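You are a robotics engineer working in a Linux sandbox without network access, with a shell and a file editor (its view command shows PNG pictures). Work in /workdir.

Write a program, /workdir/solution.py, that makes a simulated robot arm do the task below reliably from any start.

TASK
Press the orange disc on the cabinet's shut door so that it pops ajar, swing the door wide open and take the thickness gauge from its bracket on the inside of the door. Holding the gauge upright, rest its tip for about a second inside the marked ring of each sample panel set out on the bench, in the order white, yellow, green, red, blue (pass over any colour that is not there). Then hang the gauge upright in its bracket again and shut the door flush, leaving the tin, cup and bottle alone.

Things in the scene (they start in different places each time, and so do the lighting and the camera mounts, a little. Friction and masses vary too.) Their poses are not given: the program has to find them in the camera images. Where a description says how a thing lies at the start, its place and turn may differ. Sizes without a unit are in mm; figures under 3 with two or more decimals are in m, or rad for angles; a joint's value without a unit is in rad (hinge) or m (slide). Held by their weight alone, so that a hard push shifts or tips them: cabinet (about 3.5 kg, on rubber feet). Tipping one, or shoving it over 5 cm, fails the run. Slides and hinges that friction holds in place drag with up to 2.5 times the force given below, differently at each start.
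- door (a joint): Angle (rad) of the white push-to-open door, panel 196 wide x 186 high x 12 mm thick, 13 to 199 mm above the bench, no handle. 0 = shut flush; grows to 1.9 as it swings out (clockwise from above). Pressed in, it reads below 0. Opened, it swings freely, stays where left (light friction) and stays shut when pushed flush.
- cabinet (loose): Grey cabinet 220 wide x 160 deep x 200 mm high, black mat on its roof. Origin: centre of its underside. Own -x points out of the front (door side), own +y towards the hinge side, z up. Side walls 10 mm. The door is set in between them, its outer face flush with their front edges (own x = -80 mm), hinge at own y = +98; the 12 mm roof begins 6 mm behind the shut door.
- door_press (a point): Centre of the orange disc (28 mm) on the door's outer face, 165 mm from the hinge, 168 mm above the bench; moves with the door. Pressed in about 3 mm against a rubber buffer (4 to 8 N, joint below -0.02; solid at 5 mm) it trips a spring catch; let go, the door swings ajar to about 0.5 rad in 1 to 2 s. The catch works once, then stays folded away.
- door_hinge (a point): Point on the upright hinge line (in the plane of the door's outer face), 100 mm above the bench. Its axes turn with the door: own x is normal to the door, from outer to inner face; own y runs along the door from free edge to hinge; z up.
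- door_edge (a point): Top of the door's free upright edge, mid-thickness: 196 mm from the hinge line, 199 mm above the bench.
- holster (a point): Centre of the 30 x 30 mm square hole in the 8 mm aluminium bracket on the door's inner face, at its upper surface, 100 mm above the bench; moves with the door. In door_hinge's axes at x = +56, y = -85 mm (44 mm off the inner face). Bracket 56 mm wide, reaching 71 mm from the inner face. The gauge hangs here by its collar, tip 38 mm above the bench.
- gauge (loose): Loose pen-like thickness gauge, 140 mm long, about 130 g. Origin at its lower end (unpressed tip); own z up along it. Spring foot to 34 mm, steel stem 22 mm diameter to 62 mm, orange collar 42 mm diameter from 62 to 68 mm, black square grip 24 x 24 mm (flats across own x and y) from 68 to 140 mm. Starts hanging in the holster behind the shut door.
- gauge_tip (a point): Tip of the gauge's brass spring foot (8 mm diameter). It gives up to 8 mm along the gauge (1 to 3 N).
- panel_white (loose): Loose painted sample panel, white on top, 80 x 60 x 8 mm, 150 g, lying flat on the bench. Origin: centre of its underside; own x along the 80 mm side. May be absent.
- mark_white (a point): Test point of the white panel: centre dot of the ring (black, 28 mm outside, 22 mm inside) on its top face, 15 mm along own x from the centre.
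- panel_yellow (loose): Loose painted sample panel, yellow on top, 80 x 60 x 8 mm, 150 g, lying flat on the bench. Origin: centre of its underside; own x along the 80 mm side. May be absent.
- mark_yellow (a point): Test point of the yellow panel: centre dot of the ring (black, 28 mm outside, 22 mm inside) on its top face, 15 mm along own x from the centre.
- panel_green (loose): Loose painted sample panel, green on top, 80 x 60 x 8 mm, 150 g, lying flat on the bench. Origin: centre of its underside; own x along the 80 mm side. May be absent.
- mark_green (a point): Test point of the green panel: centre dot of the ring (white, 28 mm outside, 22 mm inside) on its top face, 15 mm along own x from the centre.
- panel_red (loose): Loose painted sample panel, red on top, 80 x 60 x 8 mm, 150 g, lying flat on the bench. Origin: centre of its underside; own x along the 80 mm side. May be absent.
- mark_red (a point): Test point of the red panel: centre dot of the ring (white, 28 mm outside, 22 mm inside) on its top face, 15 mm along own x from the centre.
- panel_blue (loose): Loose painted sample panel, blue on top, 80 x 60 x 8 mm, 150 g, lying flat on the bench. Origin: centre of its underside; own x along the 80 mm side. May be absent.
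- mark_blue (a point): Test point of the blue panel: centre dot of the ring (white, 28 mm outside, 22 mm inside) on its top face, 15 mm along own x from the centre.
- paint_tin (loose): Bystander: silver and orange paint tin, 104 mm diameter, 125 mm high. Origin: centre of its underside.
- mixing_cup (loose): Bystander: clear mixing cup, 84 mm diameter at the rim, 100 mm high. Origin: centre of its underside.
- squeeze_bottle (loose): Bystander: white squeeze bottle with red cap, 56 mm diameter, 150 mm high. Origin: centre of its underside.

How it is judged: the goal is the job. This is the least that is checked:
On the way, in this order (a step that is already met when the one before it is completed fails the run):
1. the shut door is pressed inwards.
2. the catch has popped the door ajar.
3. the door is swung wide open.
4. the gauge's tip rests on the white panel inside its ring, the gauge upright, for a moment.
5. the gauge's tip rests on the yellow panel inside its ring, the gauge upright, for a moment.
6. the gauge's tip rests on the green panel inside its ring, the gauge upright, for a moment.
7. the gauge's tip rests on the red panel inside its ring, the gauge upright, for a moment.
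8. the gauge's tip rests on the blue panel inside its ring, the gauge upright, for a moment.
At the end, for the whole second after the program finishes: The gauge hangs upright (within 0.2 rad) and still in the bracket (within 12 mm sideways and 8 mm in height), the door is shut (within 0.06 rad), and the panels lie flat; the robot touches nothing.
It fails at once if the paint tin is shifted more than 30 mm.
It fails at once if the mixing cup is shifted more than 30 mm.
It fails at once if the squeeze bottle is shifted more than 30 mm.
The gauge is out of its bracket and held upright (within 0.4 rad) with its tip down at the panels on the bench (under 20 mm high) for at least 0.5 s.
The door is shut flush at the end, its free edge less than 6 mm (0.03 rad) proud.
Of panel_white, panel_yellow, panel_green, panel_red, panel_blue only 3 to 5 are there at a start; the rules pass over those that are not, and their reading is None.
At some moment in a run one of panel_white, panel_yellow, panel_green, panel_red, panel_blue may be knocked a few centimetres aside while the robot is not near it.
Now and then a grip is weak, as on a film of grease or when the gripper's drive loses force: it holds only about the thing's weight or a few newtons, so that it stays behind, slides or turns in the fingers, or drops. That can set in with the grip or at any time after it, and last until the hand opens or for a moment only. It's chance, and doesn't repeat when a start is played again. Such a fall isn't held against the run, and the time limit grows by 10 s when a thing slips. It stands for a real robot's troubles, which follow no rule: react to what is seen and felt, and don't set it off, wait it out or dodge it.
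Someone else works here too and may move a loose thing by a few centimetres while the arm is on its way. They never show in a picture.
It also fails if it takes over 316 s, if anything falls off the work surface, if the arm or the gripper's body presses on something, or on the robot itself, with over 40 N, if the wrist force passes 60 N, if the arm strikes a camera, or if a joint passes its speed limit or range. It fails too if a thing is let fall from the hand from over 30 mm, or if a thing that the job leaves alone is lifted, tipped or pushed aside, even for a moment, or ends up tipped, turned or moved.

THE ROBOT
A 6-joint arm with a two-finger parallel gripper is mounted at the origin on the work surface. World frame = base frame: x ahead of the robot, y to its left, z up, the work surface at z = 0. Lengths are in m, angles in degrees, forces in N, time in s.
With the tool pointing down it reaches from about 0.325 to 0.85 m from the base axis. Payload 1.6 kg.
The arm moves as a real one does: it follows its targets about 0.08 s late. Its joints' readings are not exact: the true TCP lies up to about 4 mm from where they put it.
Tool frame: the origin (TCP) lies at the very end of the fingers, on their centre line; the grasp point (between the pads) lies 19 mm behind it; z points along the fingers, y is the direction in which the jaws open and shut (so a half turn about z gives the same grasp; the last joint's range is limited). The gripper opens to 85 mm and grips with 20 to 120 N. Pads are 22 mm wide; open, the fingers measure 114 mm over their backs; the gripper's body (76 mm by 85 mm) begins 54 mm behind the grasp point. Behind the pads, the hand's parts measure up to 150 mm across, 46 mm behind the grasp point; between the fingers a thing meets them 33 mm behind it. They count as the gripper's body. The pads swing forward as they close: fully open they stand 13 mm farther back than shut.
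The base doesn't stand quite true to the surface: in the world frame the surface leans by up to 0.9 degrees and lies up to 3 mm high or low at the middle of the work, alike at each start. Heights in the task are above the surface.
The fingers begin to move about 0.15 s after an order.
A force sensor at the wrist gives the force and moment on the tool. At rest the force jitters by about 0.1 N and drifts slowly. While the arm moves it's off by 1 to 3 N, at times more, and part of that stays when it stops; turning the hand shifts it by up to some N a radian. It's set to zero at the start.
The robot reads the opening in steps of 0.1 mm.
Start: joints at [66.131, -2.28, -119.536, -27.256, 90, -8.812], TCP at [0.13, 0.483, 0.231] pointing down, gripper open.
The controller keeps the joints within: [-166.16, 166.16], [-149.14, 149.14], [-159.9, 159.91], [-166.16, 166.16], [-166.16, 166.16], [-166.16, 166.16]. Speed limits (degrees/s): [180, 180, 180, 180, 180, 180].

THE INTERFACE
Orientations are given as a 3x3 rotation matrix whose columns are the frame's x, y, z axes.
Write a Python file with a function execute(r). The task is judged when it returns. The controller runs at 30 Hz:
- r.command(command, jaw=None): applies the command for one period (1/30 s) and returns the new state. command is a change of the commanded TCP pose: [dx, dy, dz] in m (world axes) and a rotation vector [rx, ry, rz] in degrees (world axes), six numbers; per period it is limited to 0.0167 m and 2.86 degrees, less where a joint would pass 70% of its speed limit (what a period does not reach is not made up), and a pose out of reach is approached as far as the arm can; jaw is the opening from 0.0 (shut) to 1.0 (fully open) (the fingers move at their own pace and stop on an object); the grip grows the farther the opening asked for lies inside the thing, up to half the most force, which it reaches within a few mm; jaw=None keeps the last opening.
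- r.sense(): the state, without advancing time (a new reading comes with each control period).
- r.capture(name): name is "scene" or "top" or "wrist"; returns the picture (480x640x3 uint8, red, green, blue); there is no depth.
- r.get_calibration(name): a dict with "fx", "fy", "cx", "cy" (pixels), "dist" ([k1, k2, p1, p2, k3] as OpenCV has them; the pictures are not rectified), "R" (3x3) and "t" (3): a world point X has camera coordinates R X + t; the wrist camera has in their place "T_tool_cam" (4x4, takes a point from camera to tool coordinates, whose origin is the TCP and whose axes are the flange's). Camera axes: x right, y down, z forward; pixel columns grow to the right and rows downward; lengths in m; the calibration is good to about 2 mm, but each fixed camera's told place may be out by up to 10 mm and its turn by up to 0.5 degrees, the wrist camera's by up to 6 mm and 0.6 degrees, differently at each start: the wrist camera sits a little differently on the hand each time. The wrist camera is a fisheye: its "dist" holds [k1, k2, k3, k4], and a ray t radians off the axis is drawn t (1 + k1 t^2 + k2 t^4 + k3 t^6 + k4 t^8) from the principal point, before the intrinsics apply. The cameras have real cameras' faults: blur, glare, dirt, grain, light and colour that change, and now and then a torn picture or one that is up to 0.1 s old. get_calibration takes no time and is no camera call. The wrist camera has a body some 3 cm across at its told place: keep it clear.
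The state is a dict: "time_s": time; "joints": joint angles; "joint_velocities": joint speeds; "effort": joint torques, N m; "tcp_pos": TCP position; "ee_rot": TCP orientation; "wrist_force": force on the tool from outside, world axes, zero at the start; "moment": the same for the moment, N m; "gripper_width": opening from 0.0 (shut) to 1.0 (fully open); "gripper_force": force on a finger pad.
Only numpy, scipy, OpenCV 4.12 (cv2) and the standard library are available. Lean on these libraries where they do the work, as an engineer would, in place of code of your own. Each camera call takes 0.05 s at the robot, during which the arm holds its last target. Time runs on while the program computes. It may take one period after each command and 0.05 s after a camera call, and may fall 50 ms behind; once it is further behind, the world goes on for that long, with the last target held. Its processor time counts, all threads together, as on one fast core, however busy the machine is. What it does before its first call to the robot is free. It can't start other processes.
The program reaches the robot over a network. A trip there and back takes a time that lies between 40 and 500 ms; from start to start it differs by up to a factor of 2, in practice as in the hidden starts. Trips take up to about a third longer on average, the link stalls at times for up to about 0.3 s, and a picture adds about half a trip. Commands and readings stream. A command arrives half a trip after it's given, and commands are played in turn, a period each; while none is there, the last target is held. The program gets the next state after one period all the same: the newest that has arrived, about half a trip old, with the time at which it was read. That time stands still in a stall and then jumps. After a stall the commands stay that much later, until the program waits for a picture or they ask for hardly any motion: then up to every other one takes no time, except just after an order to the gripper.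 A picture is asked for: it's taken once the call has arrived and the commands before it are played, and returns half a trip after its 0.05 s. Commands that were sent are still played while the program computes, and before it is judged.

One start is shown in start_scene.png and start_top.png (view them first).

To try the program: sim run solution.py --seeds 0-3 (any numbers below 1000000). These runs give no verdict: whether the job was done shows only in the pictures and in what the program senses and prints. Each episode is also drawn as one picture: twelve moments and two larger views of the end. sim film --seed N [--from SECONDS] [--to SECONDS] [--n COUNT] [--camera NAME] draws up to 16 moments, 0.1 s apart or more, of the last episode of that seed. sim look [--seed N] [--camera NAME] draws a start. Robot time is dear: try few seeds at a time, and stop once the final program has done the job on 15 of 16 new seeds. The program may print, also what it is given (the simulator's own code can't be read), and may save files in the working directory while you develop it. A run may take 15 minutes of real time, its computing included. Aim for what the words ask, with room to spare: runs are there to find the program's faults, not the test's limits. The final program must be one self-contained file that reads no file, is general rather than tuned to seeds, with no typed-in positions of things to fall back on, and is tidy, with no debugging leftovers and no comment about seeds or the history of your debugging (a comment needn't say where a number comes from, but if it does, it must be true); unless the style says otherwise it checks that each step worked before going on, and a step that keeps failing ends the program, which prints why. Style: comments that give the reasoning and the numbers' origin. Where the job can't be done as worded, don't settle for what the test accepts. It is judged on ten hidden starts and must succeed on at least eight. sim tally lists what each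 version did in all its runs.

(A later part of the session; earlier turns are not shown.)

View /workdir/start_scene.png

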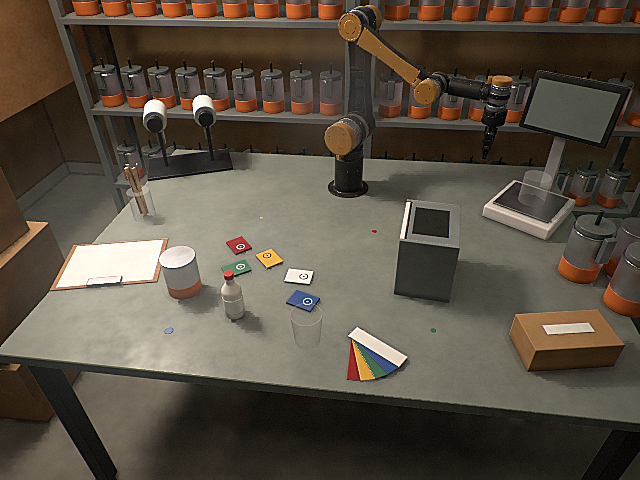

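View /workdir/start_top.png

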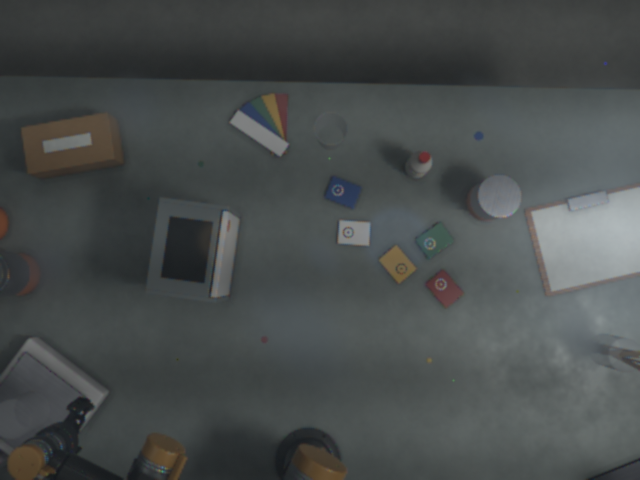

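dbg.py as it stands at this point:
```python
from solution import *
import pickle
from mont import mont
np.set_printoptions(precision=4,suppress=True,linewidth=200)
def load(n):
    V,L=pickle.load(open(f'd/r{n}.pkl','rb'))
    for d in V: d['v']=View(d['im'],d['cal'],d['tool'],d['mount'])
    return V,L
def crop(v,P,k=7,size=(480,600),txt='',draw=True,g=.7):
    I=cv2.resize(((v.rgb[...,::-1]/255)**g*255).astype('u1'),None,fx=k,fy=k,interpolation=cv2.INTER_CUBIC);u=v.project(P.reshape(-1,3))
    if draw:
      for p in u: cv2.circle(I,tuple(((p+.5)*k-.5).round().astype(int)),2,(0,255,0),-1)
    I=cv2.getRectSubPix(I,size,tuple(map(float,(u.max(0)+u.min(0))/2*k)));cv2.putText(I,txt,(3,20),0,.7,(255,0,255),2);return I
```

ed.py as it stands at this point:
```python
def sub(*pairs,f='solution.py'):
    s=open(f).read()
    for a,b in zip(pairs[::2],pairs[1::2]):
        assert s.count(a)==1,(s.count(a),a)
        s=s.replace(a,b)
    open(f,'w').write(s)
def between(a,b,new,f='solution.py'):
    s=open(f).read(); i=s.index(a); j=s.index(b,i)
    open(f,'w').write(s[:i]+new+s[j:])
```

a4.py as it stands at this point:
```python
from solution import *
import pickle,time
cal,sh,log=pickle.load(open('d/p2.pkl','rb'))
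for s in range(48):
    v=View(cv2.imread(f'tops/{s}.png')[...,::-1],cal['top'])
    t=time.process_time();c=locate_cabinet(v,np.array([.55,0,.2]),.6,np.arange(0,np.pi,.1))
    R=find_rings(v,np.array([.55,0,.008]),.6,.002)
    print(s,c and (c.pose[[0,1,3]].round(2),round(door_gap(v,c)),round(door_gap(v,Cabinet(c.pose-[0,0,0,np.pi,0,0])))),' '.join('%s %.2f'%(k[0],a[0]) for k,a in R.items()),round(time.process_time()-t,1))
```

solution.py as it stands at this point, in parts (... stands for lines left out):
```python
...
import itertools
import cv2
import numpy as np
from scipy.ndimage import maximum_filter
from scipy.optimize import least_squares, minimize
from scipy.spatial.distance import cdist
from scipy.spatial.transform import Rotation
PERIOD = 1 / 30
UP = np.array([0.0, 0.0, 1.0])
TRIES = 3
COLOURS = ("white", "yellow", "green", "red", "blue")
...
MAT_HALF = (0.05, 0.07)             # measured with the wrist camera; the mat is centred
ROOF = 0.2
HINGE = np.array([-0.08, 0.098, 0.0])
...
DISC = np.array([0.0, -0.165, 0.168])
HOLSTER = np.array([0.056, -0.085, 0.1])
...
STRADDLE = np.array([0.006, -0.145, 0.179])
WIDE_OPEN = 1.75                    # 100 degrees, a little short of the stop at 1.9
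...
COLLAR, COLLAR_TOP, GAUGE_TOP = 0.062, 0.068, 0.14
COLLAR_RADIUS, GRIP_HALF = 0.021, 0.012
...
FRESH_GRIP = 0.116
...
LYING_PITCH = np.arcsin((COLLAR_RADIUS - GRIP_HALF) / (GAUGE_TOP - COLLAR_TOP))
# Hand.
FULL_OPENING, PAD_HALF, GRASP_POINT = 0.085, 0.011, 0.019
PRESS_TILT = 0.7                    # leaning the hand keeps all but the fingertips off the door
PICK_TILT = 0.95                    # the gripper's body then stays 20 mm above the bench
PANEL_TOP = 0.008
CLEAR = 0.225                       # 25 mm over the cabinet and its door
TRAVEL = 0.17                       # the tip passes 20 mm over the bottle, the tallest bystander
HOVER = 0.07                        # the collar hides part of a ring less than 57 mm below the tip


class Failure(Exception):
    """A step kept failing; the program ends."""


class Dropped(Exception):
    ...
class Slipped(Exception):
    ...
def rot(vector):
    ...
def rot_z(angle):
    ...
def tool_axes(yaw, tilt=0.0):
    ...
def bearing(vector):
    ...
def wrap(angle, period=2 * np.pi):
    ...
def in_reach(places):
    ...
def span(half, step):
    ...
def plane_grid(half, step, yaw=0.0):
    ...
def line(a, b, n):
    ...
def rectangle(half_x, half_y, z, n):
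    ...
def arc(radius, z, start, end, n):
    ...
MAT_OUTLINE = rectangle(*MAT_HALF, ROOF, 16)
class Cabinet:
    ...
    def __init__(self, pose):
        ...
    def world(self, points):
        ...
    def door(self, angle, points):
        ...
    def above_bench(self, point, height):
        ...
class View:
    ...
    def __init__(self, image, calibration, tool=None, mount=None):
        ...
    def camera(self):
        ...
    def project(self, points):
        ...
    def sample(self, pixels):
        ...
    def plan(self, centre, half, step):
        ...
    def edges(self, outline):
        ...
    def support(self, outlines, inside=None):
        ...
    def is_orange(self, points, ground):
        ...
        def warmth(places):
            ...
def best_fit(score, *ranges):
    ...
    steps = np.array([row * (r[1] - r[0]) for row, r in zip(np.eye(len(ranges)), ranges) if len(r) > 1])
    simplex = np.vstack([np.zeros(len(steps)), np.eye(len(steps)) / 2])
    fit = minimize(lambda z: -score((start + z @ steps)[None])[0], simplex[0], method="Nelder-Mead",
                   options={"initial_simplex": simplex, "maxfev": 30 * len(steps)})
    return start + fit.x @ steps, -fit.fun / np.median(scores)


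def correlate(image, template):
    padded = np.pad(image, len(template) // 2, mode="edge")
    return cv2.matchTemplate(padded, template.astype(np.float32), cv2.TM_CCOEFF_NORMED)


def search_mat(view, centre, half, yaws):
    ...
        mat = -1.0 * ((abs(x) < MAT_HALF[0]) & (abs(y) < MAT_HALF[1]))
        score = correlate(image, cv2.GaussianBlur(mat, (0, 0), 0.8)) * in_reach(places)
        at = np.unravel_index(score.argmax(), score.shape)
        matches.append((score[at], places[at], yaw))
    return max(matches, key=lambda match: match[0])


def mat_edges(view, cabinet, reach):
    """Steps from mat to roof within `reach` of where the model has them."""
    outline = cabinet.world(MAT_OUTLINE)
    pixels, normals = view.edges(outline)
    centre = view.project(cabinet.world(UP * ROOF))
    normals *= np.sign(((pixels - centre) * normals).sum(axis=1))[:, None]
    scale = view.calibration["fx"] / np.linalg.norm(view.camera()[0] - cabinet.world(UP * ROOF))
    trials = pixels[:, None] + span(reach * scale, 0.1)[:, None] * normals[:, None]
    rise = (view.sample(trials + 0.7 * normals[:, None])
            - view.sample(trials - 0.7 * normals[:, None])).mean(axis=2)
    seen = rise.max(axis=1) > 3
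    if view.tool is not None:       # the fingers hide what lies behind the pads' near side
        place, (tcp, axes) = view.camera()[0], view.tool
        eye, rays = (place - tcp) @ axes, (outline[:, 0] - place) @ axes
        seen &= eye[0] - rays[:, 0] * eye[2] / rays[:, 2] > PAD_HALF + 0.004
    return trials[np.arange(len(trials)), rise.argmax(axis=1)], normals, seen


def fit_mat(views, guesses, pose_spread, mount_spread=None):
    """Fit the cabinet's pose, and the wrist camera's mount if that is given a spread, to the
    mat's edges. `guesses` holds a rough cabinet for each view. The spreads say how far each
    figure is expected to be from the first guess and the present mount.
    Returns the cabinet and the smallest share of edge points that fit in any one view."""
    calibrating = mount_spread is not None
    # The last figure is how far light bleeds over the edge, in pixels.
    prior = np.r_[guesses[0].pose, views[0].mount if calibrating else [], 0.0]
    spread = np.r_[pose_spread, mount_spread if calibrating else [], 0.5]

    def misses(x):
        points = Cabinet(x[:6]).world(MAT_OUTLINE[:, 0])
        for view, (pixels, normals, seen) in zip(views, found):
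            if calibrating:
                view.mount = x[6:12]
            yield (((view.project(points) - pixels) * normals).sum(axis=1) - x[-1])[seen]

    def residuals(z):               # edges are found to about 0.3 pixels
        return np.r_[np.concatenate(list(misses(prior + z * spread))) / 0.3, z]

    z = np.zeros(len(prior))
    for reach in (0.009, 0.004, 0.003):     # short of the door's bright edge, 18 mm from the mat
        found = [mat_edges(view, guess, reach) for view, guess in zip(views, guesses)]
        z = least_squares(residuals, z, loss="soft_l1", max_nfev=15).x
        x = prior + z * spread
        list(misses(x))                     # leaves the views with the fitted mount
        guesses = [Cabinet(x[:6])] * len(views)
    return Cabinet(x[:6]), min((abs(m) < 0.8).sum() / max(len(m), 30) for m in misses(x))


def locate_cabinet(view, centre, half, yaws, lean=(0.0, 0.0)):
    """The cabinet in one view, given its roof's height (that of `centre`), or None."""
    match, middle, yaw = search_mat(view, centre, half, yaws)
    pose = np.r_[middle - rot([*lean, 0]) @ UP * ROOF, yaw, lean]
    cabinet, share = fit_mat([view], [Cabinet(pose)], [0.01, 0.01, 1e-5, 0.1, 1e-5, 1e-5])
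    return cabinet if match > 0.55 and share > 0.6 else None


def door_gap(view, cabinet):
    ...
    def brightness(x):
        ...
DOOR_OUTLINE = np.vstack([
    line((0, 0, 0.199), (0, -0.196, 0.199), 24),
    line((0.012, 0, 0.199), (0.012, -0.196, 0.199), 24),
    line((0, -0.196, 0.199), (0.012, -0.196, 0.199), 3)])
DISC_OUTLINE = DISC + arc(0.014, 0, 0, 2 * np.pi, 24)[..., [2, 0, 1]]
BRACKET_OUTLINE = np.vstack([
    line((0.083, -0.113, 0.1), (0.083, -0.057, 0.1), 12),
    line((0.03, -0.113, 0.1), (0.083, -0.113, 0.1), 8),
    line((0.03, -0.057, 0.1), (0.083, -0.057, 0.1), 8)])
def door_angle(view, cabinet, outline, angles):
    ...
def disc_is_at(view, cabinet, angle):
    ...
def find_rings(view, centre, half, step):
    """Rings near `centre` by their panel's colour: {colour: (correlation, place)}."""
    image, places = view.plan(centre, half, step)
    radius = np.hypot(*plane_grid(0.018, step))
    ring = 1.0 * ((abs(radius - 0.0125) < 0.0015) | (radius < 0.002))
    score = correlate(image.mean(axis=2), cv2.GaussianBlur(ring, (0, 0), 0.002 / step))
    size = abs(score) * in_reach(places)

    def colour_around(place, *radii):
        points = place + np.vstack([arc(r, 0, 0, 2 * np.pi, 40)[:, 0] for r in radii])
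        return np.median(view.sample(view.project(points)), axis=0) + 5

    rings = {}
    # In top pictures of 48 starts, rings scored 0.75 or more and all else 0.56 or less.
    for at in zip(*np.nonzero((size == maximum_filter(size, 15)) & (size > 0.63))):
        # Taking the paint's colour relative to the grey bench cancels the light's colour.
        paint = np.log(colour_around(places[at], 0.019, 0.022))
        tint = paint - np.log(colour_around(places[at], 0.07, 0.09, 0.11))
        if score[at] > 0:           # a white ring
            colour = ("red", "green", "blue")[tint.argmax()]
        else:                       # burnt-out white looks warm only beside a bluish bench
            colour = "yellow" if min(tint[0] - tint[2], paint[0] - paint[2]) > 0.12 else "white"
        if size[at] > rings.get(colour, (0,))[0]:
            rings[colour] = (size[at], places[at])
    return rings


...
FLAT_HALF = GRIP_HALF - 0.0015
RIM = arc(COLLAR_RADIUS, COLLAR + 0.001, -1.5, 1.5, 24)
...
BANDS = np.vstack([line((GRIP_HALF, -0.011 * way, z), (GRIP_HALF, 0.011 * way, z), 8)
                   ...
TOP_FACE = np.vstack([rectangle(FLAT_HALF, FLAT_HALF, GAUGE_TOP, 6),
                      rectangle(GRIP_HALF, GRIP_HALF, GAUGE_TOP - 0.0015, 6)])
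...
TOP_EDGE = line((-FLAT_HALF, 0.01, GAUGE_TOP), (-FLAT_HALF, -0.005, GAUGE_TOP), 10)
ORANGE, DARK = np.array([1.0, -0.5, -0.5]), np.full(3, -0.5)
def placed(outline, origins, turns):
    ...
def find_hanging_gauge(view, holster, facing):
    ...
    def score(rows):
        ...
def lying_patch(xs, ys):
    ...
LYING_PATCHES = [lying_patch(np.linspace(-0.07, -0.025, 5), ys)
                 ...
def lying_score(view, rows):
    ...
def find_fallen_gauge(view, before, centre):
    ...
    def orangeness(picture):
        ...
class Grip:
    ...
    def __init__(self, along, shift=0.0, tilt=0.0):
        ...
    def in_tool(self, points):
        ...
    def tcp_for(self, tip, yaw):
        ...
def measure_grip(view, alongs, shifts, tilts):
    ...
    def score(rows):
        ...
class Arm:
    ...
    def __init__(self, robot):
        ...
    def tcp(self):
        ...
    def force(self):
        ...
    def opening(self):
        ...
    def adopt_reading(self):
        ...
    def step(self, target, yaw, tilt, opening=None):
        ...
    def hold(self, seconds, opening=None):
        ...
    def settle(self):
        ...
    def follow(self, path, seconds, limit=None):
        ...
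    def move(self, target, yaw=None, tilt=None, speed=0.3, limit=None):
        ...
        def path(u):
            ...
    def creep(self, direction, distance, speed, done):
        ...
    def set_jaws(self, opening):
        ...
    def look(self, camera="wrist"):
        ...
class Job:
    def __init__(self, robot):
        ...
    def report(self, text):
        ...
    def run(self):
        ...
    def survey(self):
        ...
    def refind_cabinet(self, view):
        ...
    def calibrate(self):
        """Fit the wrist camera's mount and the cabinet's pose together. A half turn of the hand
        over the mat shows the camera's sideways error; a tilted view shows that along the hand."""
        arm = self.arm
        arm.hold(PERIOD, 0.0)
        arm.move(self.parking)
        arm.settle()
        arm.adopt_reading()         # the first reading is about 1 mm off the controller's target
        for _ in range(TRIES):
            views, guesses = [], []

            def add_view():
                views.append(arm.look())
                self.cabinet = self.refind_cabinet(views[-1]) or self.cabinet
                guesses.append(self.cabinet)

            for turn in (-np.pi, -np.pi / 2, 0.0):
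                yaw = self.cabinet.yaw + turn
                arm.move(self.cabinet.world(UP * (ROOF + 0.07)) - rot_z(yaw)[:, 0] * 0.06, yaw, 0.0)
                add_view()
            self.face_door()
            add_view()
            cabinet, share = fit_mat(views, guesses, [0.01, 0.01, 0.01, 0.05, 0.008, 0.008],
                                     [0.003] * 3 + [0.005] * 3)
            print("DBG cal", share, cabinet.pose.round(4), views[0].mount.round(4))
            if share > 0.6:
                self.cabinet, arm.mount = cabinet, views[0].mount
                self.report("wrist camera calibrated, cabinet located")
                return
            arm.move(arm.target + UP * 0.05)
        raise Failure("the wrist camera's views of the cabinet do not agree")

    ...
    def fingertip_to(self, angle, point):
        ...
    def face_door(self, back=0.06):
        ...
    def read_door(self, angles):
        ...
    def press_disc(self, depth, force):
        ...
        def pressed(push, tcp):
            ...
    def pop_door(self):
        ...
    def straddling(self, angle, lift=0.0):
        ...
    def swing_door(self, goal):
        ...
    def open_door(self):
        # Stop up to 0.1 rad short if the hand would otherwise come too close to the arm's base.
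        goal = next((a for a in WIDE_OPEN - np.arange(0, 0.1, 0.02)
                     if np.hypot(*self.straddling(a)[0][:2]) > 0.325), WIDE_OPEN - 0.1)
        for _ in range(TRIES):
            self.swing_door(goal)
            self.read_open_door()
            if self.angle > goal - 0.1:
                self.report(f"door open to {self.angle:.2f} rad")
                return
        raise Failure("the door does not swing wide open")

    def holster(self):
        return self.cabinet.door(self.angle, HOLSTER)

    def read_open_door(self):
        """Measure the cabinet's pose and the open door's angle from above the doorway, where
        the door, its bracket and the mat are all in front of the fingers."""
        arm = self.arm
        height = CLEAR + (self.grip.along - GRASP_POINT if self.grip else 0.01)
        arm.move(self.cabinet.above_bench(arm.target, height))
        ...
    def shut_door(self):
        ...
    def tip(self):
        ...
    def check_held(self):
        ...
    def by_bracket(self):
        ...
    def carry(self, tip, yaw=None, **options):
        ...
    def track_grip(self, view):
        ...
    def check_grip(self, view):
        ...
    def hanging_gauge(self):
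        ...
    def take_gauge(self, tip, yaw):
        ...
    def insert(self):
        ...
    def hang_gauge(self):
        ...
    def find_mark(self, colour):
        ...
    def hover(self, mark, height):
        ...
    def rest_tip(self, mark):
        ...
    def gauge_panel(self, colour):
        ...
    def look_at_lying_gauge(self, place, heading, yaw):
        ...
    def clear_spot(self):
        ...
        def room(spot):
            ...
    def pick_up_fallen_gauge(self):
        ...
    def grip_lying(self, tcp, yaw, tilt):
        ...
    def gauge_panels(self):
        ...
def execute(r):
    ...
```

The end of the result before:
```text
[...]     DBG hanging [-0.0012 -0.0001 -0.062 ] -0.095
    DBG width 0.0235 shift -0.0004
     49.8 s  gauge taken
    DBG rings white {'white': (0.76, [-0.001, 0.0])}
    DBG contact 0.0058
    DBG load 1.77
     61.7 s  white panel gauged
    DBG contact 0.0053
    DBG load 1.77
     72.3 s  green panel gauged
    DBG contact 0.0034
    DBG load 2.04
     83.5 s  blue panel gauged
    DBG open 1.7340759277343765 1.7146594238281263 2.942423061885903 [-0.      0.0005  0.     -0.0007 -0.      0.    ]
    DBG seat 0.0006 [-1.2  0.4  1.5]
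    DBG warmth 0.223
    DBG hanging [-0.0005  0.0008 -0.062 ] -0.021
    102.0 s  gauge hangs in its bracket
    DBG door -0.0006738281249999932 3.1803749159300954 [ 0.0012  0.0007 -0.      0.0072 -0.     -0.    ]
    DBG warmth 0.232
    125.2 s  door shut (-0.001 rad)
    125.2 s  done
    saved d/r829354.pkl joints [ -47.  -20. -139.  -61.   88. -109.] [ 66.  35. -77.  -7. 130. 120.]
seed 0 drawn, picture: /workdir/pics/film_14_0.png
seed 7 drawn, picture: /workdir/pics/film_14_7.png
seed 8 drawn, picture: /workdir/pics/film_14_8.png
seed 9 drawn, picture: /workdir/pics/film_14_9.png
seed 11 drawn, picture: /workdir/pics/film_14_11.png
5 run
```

```bash
cd /workdir; cat > a13.py <<'E'
from dbg import *
ims=[]
for n in ('113538','830631','829354','011664'):
    V,L=load(n)
    for d in [d for d in V if d['who']=='read_open_door'][:2]:
        c=Cabinet(d['cab']);v=d['v'];m,mid,y=search_mat(v,c.world(UP*ROOF),.15,c.yaw+span(.36,.06))
        print(n,m,mid-c.world(UP*ROOF),y-c.yaw,fit_mat([v],[c],[.01,.01,1e-5,.1,1e-5,1e-5])[1])
    ims.append(crop(v,np.vstack([c.world(MAT_OUTLINE[::2,0]),c.door(1.74,np.vstack([DOOR_OUTLINE,BRACKET_OUTLINE])[::2,0])]),k=2,size=(480,480),g=1))
for n in ('829354','113538'):
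  V,L=load(n);c=Cabinet(V[5]['cab'])
  for d in V[1:5]:
    d['v'].mount=V[5]['mount'];ims.append(crop(d['v'],c.world(MAT_OUTLINE[:,0]),k=3,size=(480,480),g=1))
for n in ('513522','829354'):
  V,L=load(n)
  for d in [d for d in V if d['who']=='find_mark'][:2]: ims.append(crop(d['v'],d['marks']['white'],k=4,size=(480,480),g=1))
mont(ims,'t.png',4)
E
python a13.py
```

View /workdir/t.png

```text
113538 0.5105746 [ 0.004 -0.076  0.   ] 0.3600000000000001 1.0
113538 0.51070696 [ 0.004 -0.076  0.   ] 0.3600000000000001 1.0
830631 0.53373617 [ 0.032 -0.112  0.   ] 0.0 1.0
830631 0.5362513 [0.152 0.056 0.   ] -0.3599999999999999 1.0
829354 0.8615763 [0. 0. 0.] 0.0 1.0
829354 0.91734296 [0. 0. 0.] 0.0 1.0
011664 0.8045323 [0.    0.004 0.   ] 0.0 1.0
011664 0.79717875 [0.    0.004 0.   ] 0.0 1.0
```

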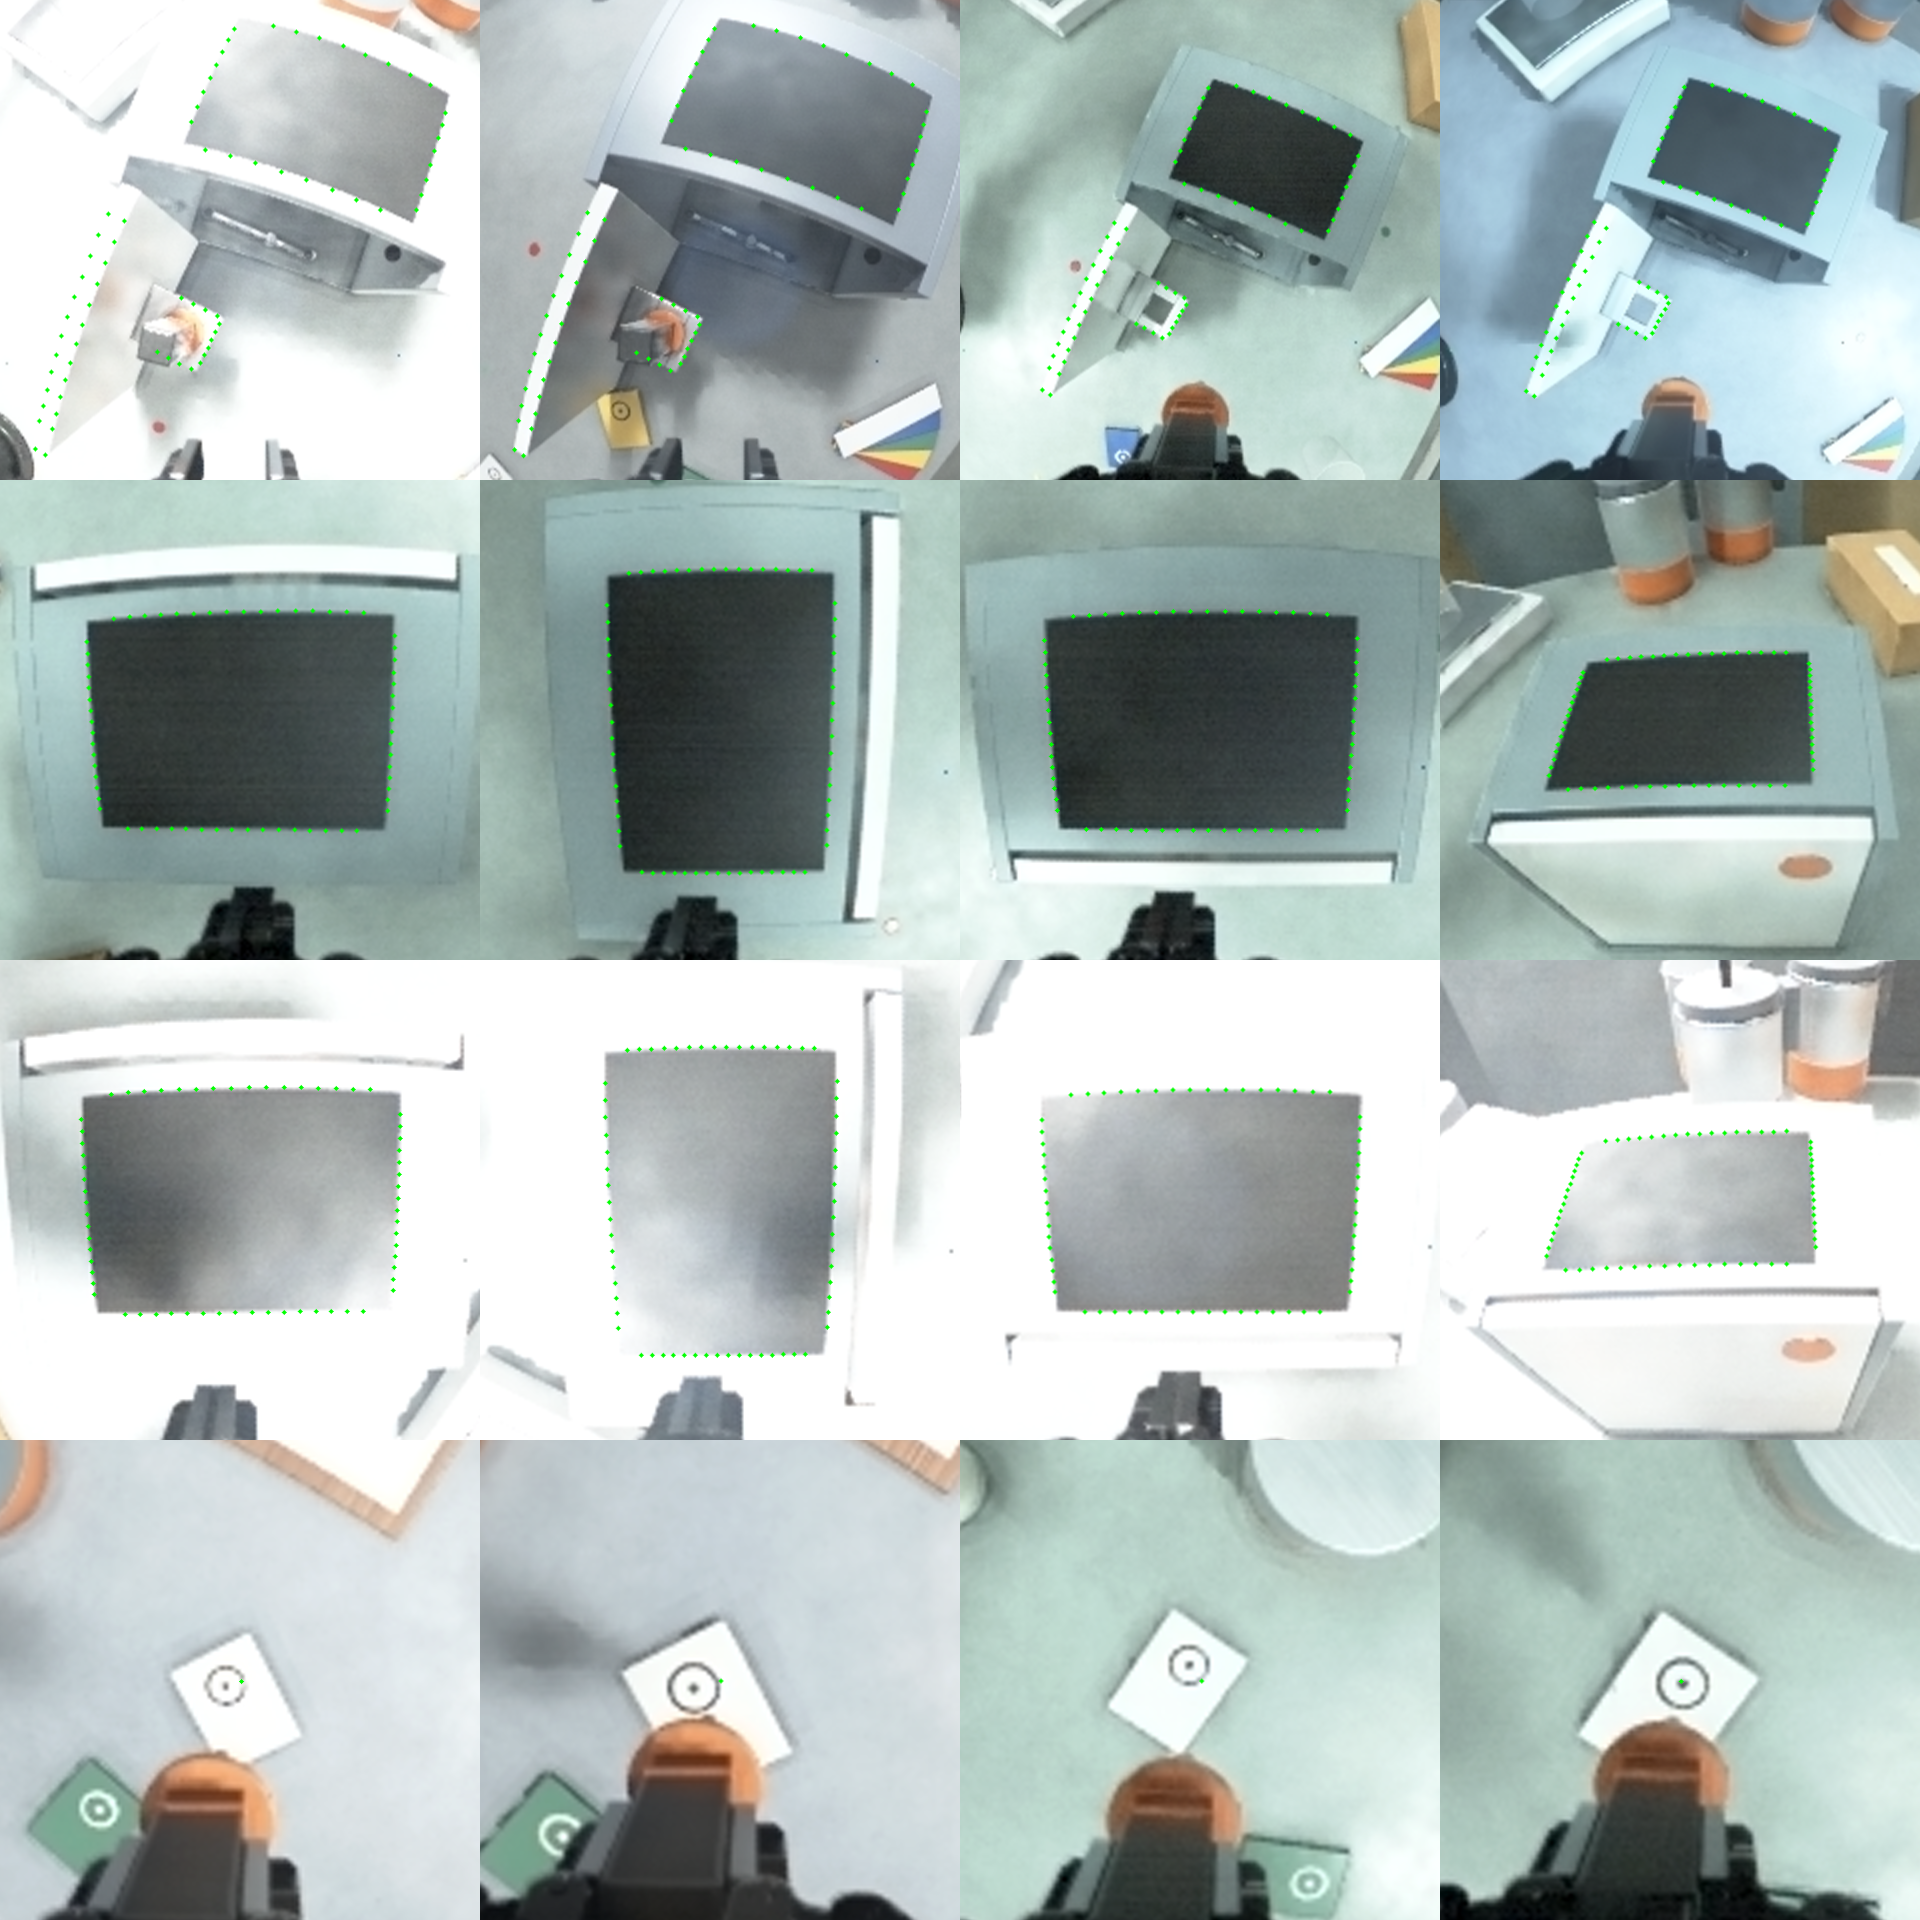

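```bash
cd /workdir; python - <<'E'
from ed import *
between('def correlate','def mat_edges','''def correlate(image, template, window, floor):
    """Normalised correlation over the template's `window`. Where the picture varies by less
    than `floor` it counts as blank."""
    def summed(values, weights):
        return cv2.filter2D(values, -1, weights.astype(np.float32), borderType=cv2.BORDER_REPLICATE)

    mean = window / window.sum()
    pattern = (template - template[window].mean()) / template[window].std() * mean
    image = image - image.mean()
    variance = np.maximum(summed(image ** 2, mean) - summed(image, mean) ** 2, 0)
    return summed(image, pattern) / np.sqrt(variance + floor ** 2)


def search_mat(view, centre, half, yaws):
    """Centre and yaw of the best match for a dark mat on a lighter roof. Only a band along its
    edge is compared, as the mat may shine and the open doorway beside it is as dark."""
    step = 0.004
    image, places = view.plan(centre, half, step)
    image = np.log(np.maximum(image.mean(axis=2), 0) + 10)
    image = np.tanh((image - cv2.GaussianBlur(image, (0, 0), 2.5)) / 0.03)
    reachable, matches = in_reach(places), []
    for yaw in yaws:
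        x, y = plane_grid(0.1, step, yaw)
        outside = np.maximum(abs(x) - MAT_HALF[0], abs(y) - MAT_HALF[1])
        score = correlate(image, np.tanh(outside / 0.003), abs(outside) < 0.01, 0.3) * reachable
        at = np.unravel_index(score.argmax(), score.shape)
        matches.append((score[at], places[at], yaw))
    return max(matches, key=lambda match: match[0])[1:]


''')
sub('''    seen = rise.max(axis=1) > 3
    if view''','''    exposed = np.ones(len(pixels), bool)
    if view''','''        seen &= eye[0]''','''        exposed = eye[0]''',
'''    return trials[np.arange(len(trials)), rise.argmax(axis=1)], normals, seen
''','''    edges = trials[np.arange(len(trials)), rise.argmax(axis=1)]
    return edges, normals, exposed & (rise.max(axis=1) > 3), exposed.sum()
''','''where the model has them."""''','''where the model has them: their pixels,
    their normals, which of them were seen, and how many should have been."""''',
'(pixels, normals, seen) in zip','(pixels, normals, seen, _) in zip',
'''    return Cabinet(x[:6]), min((abs(m) < 0.8).sum() / max(len(m), 30) for m in misses(x))
''','''    return guesses[0], min((abs(miss) < 0.8).sum() / max(due, 30)
                           for miss, (*_, due) in zip(misses(x), found))
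''','match, middle, yaw = search_mat','middle, yaw = search_mat','if match > 0.55 and share > 0.6','if share > 0.6',
'''    score = correlate(image.mean(axis=2), cv2.GaussianBlur(ring, (0, 0), 0.002 / step))
''','''    score = correlate(image.mean(axis=2), cv2.GaussianBlur(ring, (0, 0), 0.002 / step), radius < 0.0185, 1.0)
''','HOVER = 0.07 ','HOVER = 0.08 ')
E
cat > a14.py <<'E'
from dbg import *
import glob,time
cv2.setNumThreads(1)
cal,sh,log=pickle.load(open('d/p2.pkl','rb'))
for s in range(48):
    v=View(cv2.imread(f'tops/{s}.png')[...,::-1],cal['top'])
    t=time.process_time();c=locate_cabinet(v,np.array([.55,0,.2]),.6,np.arange(0,np.pi,.1))
    R=find_rings(v,np.array([.55,0,.008]),.6,.002)
    print(s,c and (c.pose[[0,1,3]].round(2).tolist(),round(door_gap(v,c)),round(door_gap(v,Cabinet(c.pose-[0,0,0,np.pi,0,0])))),''.join(sorted(k[0] for k in R)),'%.2f'%min(a[0] for a in R.values()),round(time.process_time()-t,1),end=' | ' if s%2==0 else '\n')
for f in sorted(glob.glob('d/r*.pkl')):
    V,L=load(f[3:9]);out=[];rs=[]
    for d in V:
        if d['who'] in('read_open_door','read_door','pop_door'):
            c=Cabinet(d['cab']);c=Cabinet(c.pose+[.03,-.02,0,.1,0,0]);n=locate_cabinet(d['v'],c.world(UP*ROOF),.15,c.yaw+span(.36,.06),c.pose[4:])
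            out.append(None if n is None else '%.1f/%.2f'%(np.linalg.norm(n.origin-d['cab'][:3])*1e3,fit_mat([d['v']],[n],[.01,.01,1e-5,.1,1e-5,1e-5])[1]))
        if d['who']=='find_mark':
            R=find_rings(d['v'],np.r_[d['tool'][0][:2],.011],.14,.001)
            rs.append('%s%d'%min(((k[0],a[0]*100) for k,a in R.items()),key=lambda q:np.linalg.norm([a[1] for k,a in R.items() if k[0]==q[0]][0][:2]-d['tool'][0][:2])) if R else '-')
    print(f,*out,*rs)
E
python a14.py
cat > a15.py <<'E'
from dbg import *
import glob,solution as S
src=open('solution.py').read()
for sig in (.3,.8):
  ns={};exec(src.replace('/ 0.3, z]','/ %f, z]'%sig).replace('    return guesses[0], min(','    global RES;RES=[round(float(np.sqrt((m**2).mean())),2) for m in misses(x)]+[round(x[-1],2)]\n    return guesses[0], min('),ns)
  for f in sorted(glob.glob('d/r*.pkl')):
    V,L=load(f[3:9]);vs=[d['v'] for d in V[1:5]];c=Cabinet(V[5]['cab']);c0=np.r_[c.pose[:2],0,c.yaw,0,0]
    g=[locate_cabinet(v,Cabinet(c0).world(UP*ROOF),.15,c.yaw+span(.36,.06)) for v in vs]
    c,sh=ns['fit_mat'](vs,g,[.01,.01,.01,.05,.008,.008],[.003]*3+[.005]*3)
    print(f,round(sh,2),c.pose[2:]*1e3,vs[0].mount*1e3,ns['RES'])
E
python a15.py | sed 's/\(\.[0-9]\)[0-9]* /\1 /g'
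```

```text
0 ([0.43, 0.44, 1.45], 121, -1) bgy 0.75 3.9 | 1 ([0.44, 0.45, 1.84], 102, 0) bgrw 0.77 3.8
2 ([0.56, 0.34, 1.46], 97, 1) bgwy 0.74 3.9 | 3 ([0.5, 0.32, 1.65], 95, 0) bgrw 0.74 3.8
4 ([0.52, 0.4, 1.45], 66, -3) bgrwy 0.75 3.9 | 5 ([0.48, 0.44, 1.56], 128, 2) bgy 0.72 3.7
6 ([0.5, 0.32, 1.58], 79, 0) bgrwy 0.75 3.7 | 7 ([0.51, 0.39, 1.5], 99, 0) bgy 0.82 3.8
8 ([0.55, 0.3, 1.73], 63, 0) bgrw 0.76 3.8 | 9 ([0.55, 0.29, 1.77], 106, -1) grwy 0.73 3.7
10 ([0.51, 0.42, 1.48], 119, -1) bgry 0.75 3.7 | 11 ([0.54, 0.24, 1.46], 77, -2) bgw 0.71 3.7
12 ([0.46, 0.32, 1.5], 100, -1) bgrwy 0.72 3.8 | 13 ([0.48, 0.38, 1.56], 95, -1) bgwy 0.77 3.7
14 ([0.49, 0.46, 1.77], 97, -1) bgrw 0.76 3.7 | 15 ([0.56, 0.32, 1.44], 103, -3) rwy 0.72 3.7
16 ([0.51, 0.4, 1.6], 74, -3) bgwy 0.71 3.7 | 17 ([0.56, 0.33, 1.58], 117, 0) bgrwy 0.78 3.7
18 ([0.51, 0.32, 1.45], 98, -4) grwy 0.83 3.8 | 19 ([0.56, 0.38, 1.46], 71, -1) bgwy 0.63 3.6
20 ([0.48, 0.39, 1.66], 92, -1) brw 0.70 3.7 | 21 ([0.54, 0.34, 1.49], 98, 0) bgrw 0.72 3.7
22 ([0.53, 0.33, 1.71], 109, -1) bgw 0.74 3.7 | 23 ([0.54, 0.32, 1.46], 91, -2) brwy 0.71 3.7
24 ([0.42, 0.39, 1.62], 92, 0) bgrwy 0.77 4.1 | 25 ([0.49, 0.29, 1.61], 91, -5) bgrw 0.75 4.1
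26 ([0.56, 0.34, 1.71], 93, -2) grwy 0.76 3.9 | 27 ([0.55, 0.43, 1.56], 119, -3) bwy 0.80 3.7
28 ([0.48, 0.29, 1.44], 64, -2) bgrw 0.78 3.8 | 29 ([0.41, 0.44, 1.57], 84, 0) brw 0.75 3.6
30 ([0.47, 0.35, 1.7], 78, -1) bgwy 0.70 3.8 | 31 ([0.5, 0.29, 1.61], 100, -2) grwy 0.69 3.8
32 ([0.47, 0.49, 1.6], 90, -2) bgrwy 0.78 3.8 | 33 ([0.52, 0.29, 1.52], 108, -1) bgwy 0.76 3.8
34 ([0.54, 0.3, 1.68], 105, -3) bgw 0.76 3.8 | 35 ([0.42, 0.36, 1.84], 85, 0) bgry 0.79 3.6
36 ([0.57, 0.33, 1.6], 105, -1) bry 0.67 3.8 | 37 ([0.46, 0.26, 1.74], 72, 1) brwy 0.78 3.7
38 ([0.56, 0.28, 1.67], 82, -1) bgry 0.73 3.9 | 39 ([0.57, 0.32, 1.58], 87, -2) gwy 0.72 3.6
40 ([0.41, 0.35, 1.47], 115, -1) bgrwy 0.75 3.7 | 41 ([0.53, 0.36, 1.77], 85, -1) bgwy 0.80 3.7
42 ([0.55, 0.39, 1.69], 80, 0) bgrwy 0.70 4.0 | 43 ([0.52, 0.37, 1.76], 110, 0) bgrwy 0.74 4.5
44 ([0.47, 0.3, 1.85], 93, 0) brw 0.79 4.2 | 45 ([0.49, 0.34, 1.76], 123, -1) bgrwy 0.74 3.6
46 ([0.5, 0.35, 1.7], 73, -1) bgrwy 0.77 4.0 | 47 ([0.55, 0.38, 1.51], 69, 0) grwy 0.76 4.7
d/r011664.pkl 0.6/1.00 1.3/1.00 0.8/1.00 0.4/1.00 0.9/1.00 y93 y91 y92 g92 g92 g93 b92 b91 b91
d/r113538.pkl 0.4/1.00 0.6/1.00 1.1/1.00 1.1/1.00 1.1/1.00
d/r249617.pkl 0.7/1.00 1.2/1.00 1.0/1.00
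d/r426061.pkl 0.6/1.00 1.1/1.00 0.5/1.00 0.3/1.00 1.2/1.00 w89 w88 w89 g92 g91 g92 r86 r89 r91 b91 b92 b92
d/r509636.pkl 0.6/1.00 1.9/1.00 0.8/1.00 0.8/1.00 0.3/1.00 0.3/1.00 0.3/1.00 0.6/1.00 0.5/1.00 0.5/1.00 0.7/1.00 y88 y85 y82 g92 g92 g91 -
d/r513522.pkl 0.4/1.00 0.7/1.00 0.4/1.00 0.3/1.00 0.4/1.00 w89 w74 w93 w88 w91 g91 g91 g92 r86 r88 r91 b91 b94 b92
d/r527823.pkl 0.4/1.00 1.5/1.00 0.7/1.00 0.4/1.00 1.3/1.00 w93 w92 w92 y92 y89 y91 g89 g92 g90 b93 b93 b92
d/r829354.pkl 0.7/1.00 0.8/1.00 1.0/1.00 0.5/1.00 1.3/1.00 w86 w88 w90 g93 g92 g92 b94 b93 b93
d/r830631.pkl 0.8/1.00 1.3/1.00 0.2/1.00 0.2/1.00 0.2/1.00
d/r877551.pkl 0.6/1.00 1.3/1.00 0.9/1.00 0.5/1.00 0.8/1.00 w92 w92 w93 g91 g93 g93 r93 r92 r93 b90 b88 b90
d/r011664.pkl 1.0 [   7.5 1541.6    6.7    1.8854] [ 0.3  2.1  0.6 -0.4  3.9  2.8703] [0.18, 0.19, 0.18, 0.2, np.float64(-0.15)]
d/r113538.pkl 0.9 [   8.8 1460.0    5.6   -5.9551] [ 3.1 -2.2  1.2 -7.3   3.5   -0.8006] [0.25, 0.23, 0.24, 0.21, np.float64(0.25)]
d/r249617.pkl 1.0 [   8.0 1486.6     6.0    0.5173] [-0.5 -0.4 -5.5 -5.8  1.5 -0.6824] [0.2, 0.21, 0.18, 0.19, np.float64(-0.09)]
d/r426061.pkl 1.0 [   8.1 1827.2    7.0    5.7687] [2.6  4.9  0.4 0.7 0.9 3.6571] [0.22, 0.2, 0.2, 0.18, np.float64(-0.18)]
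d/r509636.pkl 1.0 [   8.1 1559.0    2.1    0.5969] [-2.9  -2.1 -2.8 -2.6 -4.0 -0.4913] [0.22, 0.21, 0.2, 0.21, np.float64(-0.14)]
d/r513522.pkl 1.0 [   6.5 1766.2    8.6    4.0984] [ 1.4  3.0  2.1  7.3  2.6  -6.7945] [0.21, 0.17, 0.2, 0.21, np.float64(-0.02)]
d/r527823.pkl 1.0 [   7.9 1480.7    7.7    1.5982] [ 5.1 -0.4 -1.0  3.9 -1.4  -0.4294] [0.22, 0.16, 0.17, 0.17, np.float64(-0.05)]
d/r829354.pkl 1.0 [   5.2 1473.4   15.5    2.5402] [  4.9   0.5   1.4   13.5   1.6 -14.3256] [0.24, 0.22, 0.19, 0.18, np.float64(0.28)]
d/r830631.pkl 1.0 [   6.7  1762.3    6.5   -2.6287] [-0.0 -1.6  2.3  2.8 -0.9 -3.1754] [0.26, 0.18, 0.24, 0.2, np.float64(-0.11)]
d/r877551.pkl 1.0 [   7.2 1682.6    6.4    1.7941] [ 0.0 -0.3  2.3 -3.3  1.8  -0.3885] [0.19, 0.24, 0.19, 0.19, np.float64(-0.12)]
d/r011664.pkl 1.0 [   7.2 1543.4    3.5    0.0492] [ 0.8  2.0  1.0 -0.9  1.5  0.9768] [0.19, 0.19, 0.18, 0.2, np.float64(-0.13)]
d/r113538.pkl 0.9 [   8.8 1458.7    2.7   -2.2315] [ 3.7 -1.3  1.1 -3.8  0.9  0.8 ] [0.26, 0.23, 0.24, 0.22, np.float64(0.21)]
d/r249617.pkl 1.0 [   7.7 1487.0    3.9    1.2 ] [ 0.0  0.3 -4.5  -2.2 -1.3 -0.8375] [0.21, 0.22, 0.19, 0.2, np.float64(0.0)]
d/r426061.pkl 1.0 [   7.8 1829.7     4.5    2.0397] [ 2.7  4.5   0.4  -1.3   0.6  0.9289] [0.22, 0.19, 0.21, 0.2, np.float64(-0.2)]
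d/r509636.pkl 1.0 [   8.0 1559.4    2.1    1.5055] [-2.9 -1.8 -2.4 -0.9 -4.0 -0.9007] [0.22, 0.21, 0.21, 0.21, np.float64(-0.07)]
d/r513522.pkl 1.0 [   6.8 1760.6    3.2    2.3524] [ 1.6  2.3  0.8  3.5  1.8 -1.9242] [0.22, 0.19, 0.21, 0.22, np.float64(-0.18)]
d/r527823.pkl 1.0 [   7.9 1480.5    5.6    0.2826] [ 4.9 -0.8 -1.3  2.1 -0.2 -0.4589] [0.21, 0.17, 0.18, 0.19, np.float64(-0.11)]
d/r829354.pkl 1.0 [   6.1 1463.4    6.8    2.5538] [ 4.8 -0.2  -0.9  9.0  1.8 -4.7621] [0.27, 0.26, 0.2, 0.19, np.float64(0.0)]
d/r830631.pkl 1.0 [   6.9  1759.9    3.7    -0.7181] [-0.0 -1.6  1.7  2.5 -1.0 -0.2645] [0.27, 0.2, 0.25, 0.2, np.float64(-0.18)]
d/r877551.pkl 1.0 [   7.1 1682.1    3.2    1.8907] [ 0.2 -0.1  2.2  -2.6  0.5  0.2128] [0.18, 0.25, 0.2, 0.19, np.float64(-0.16)]
```

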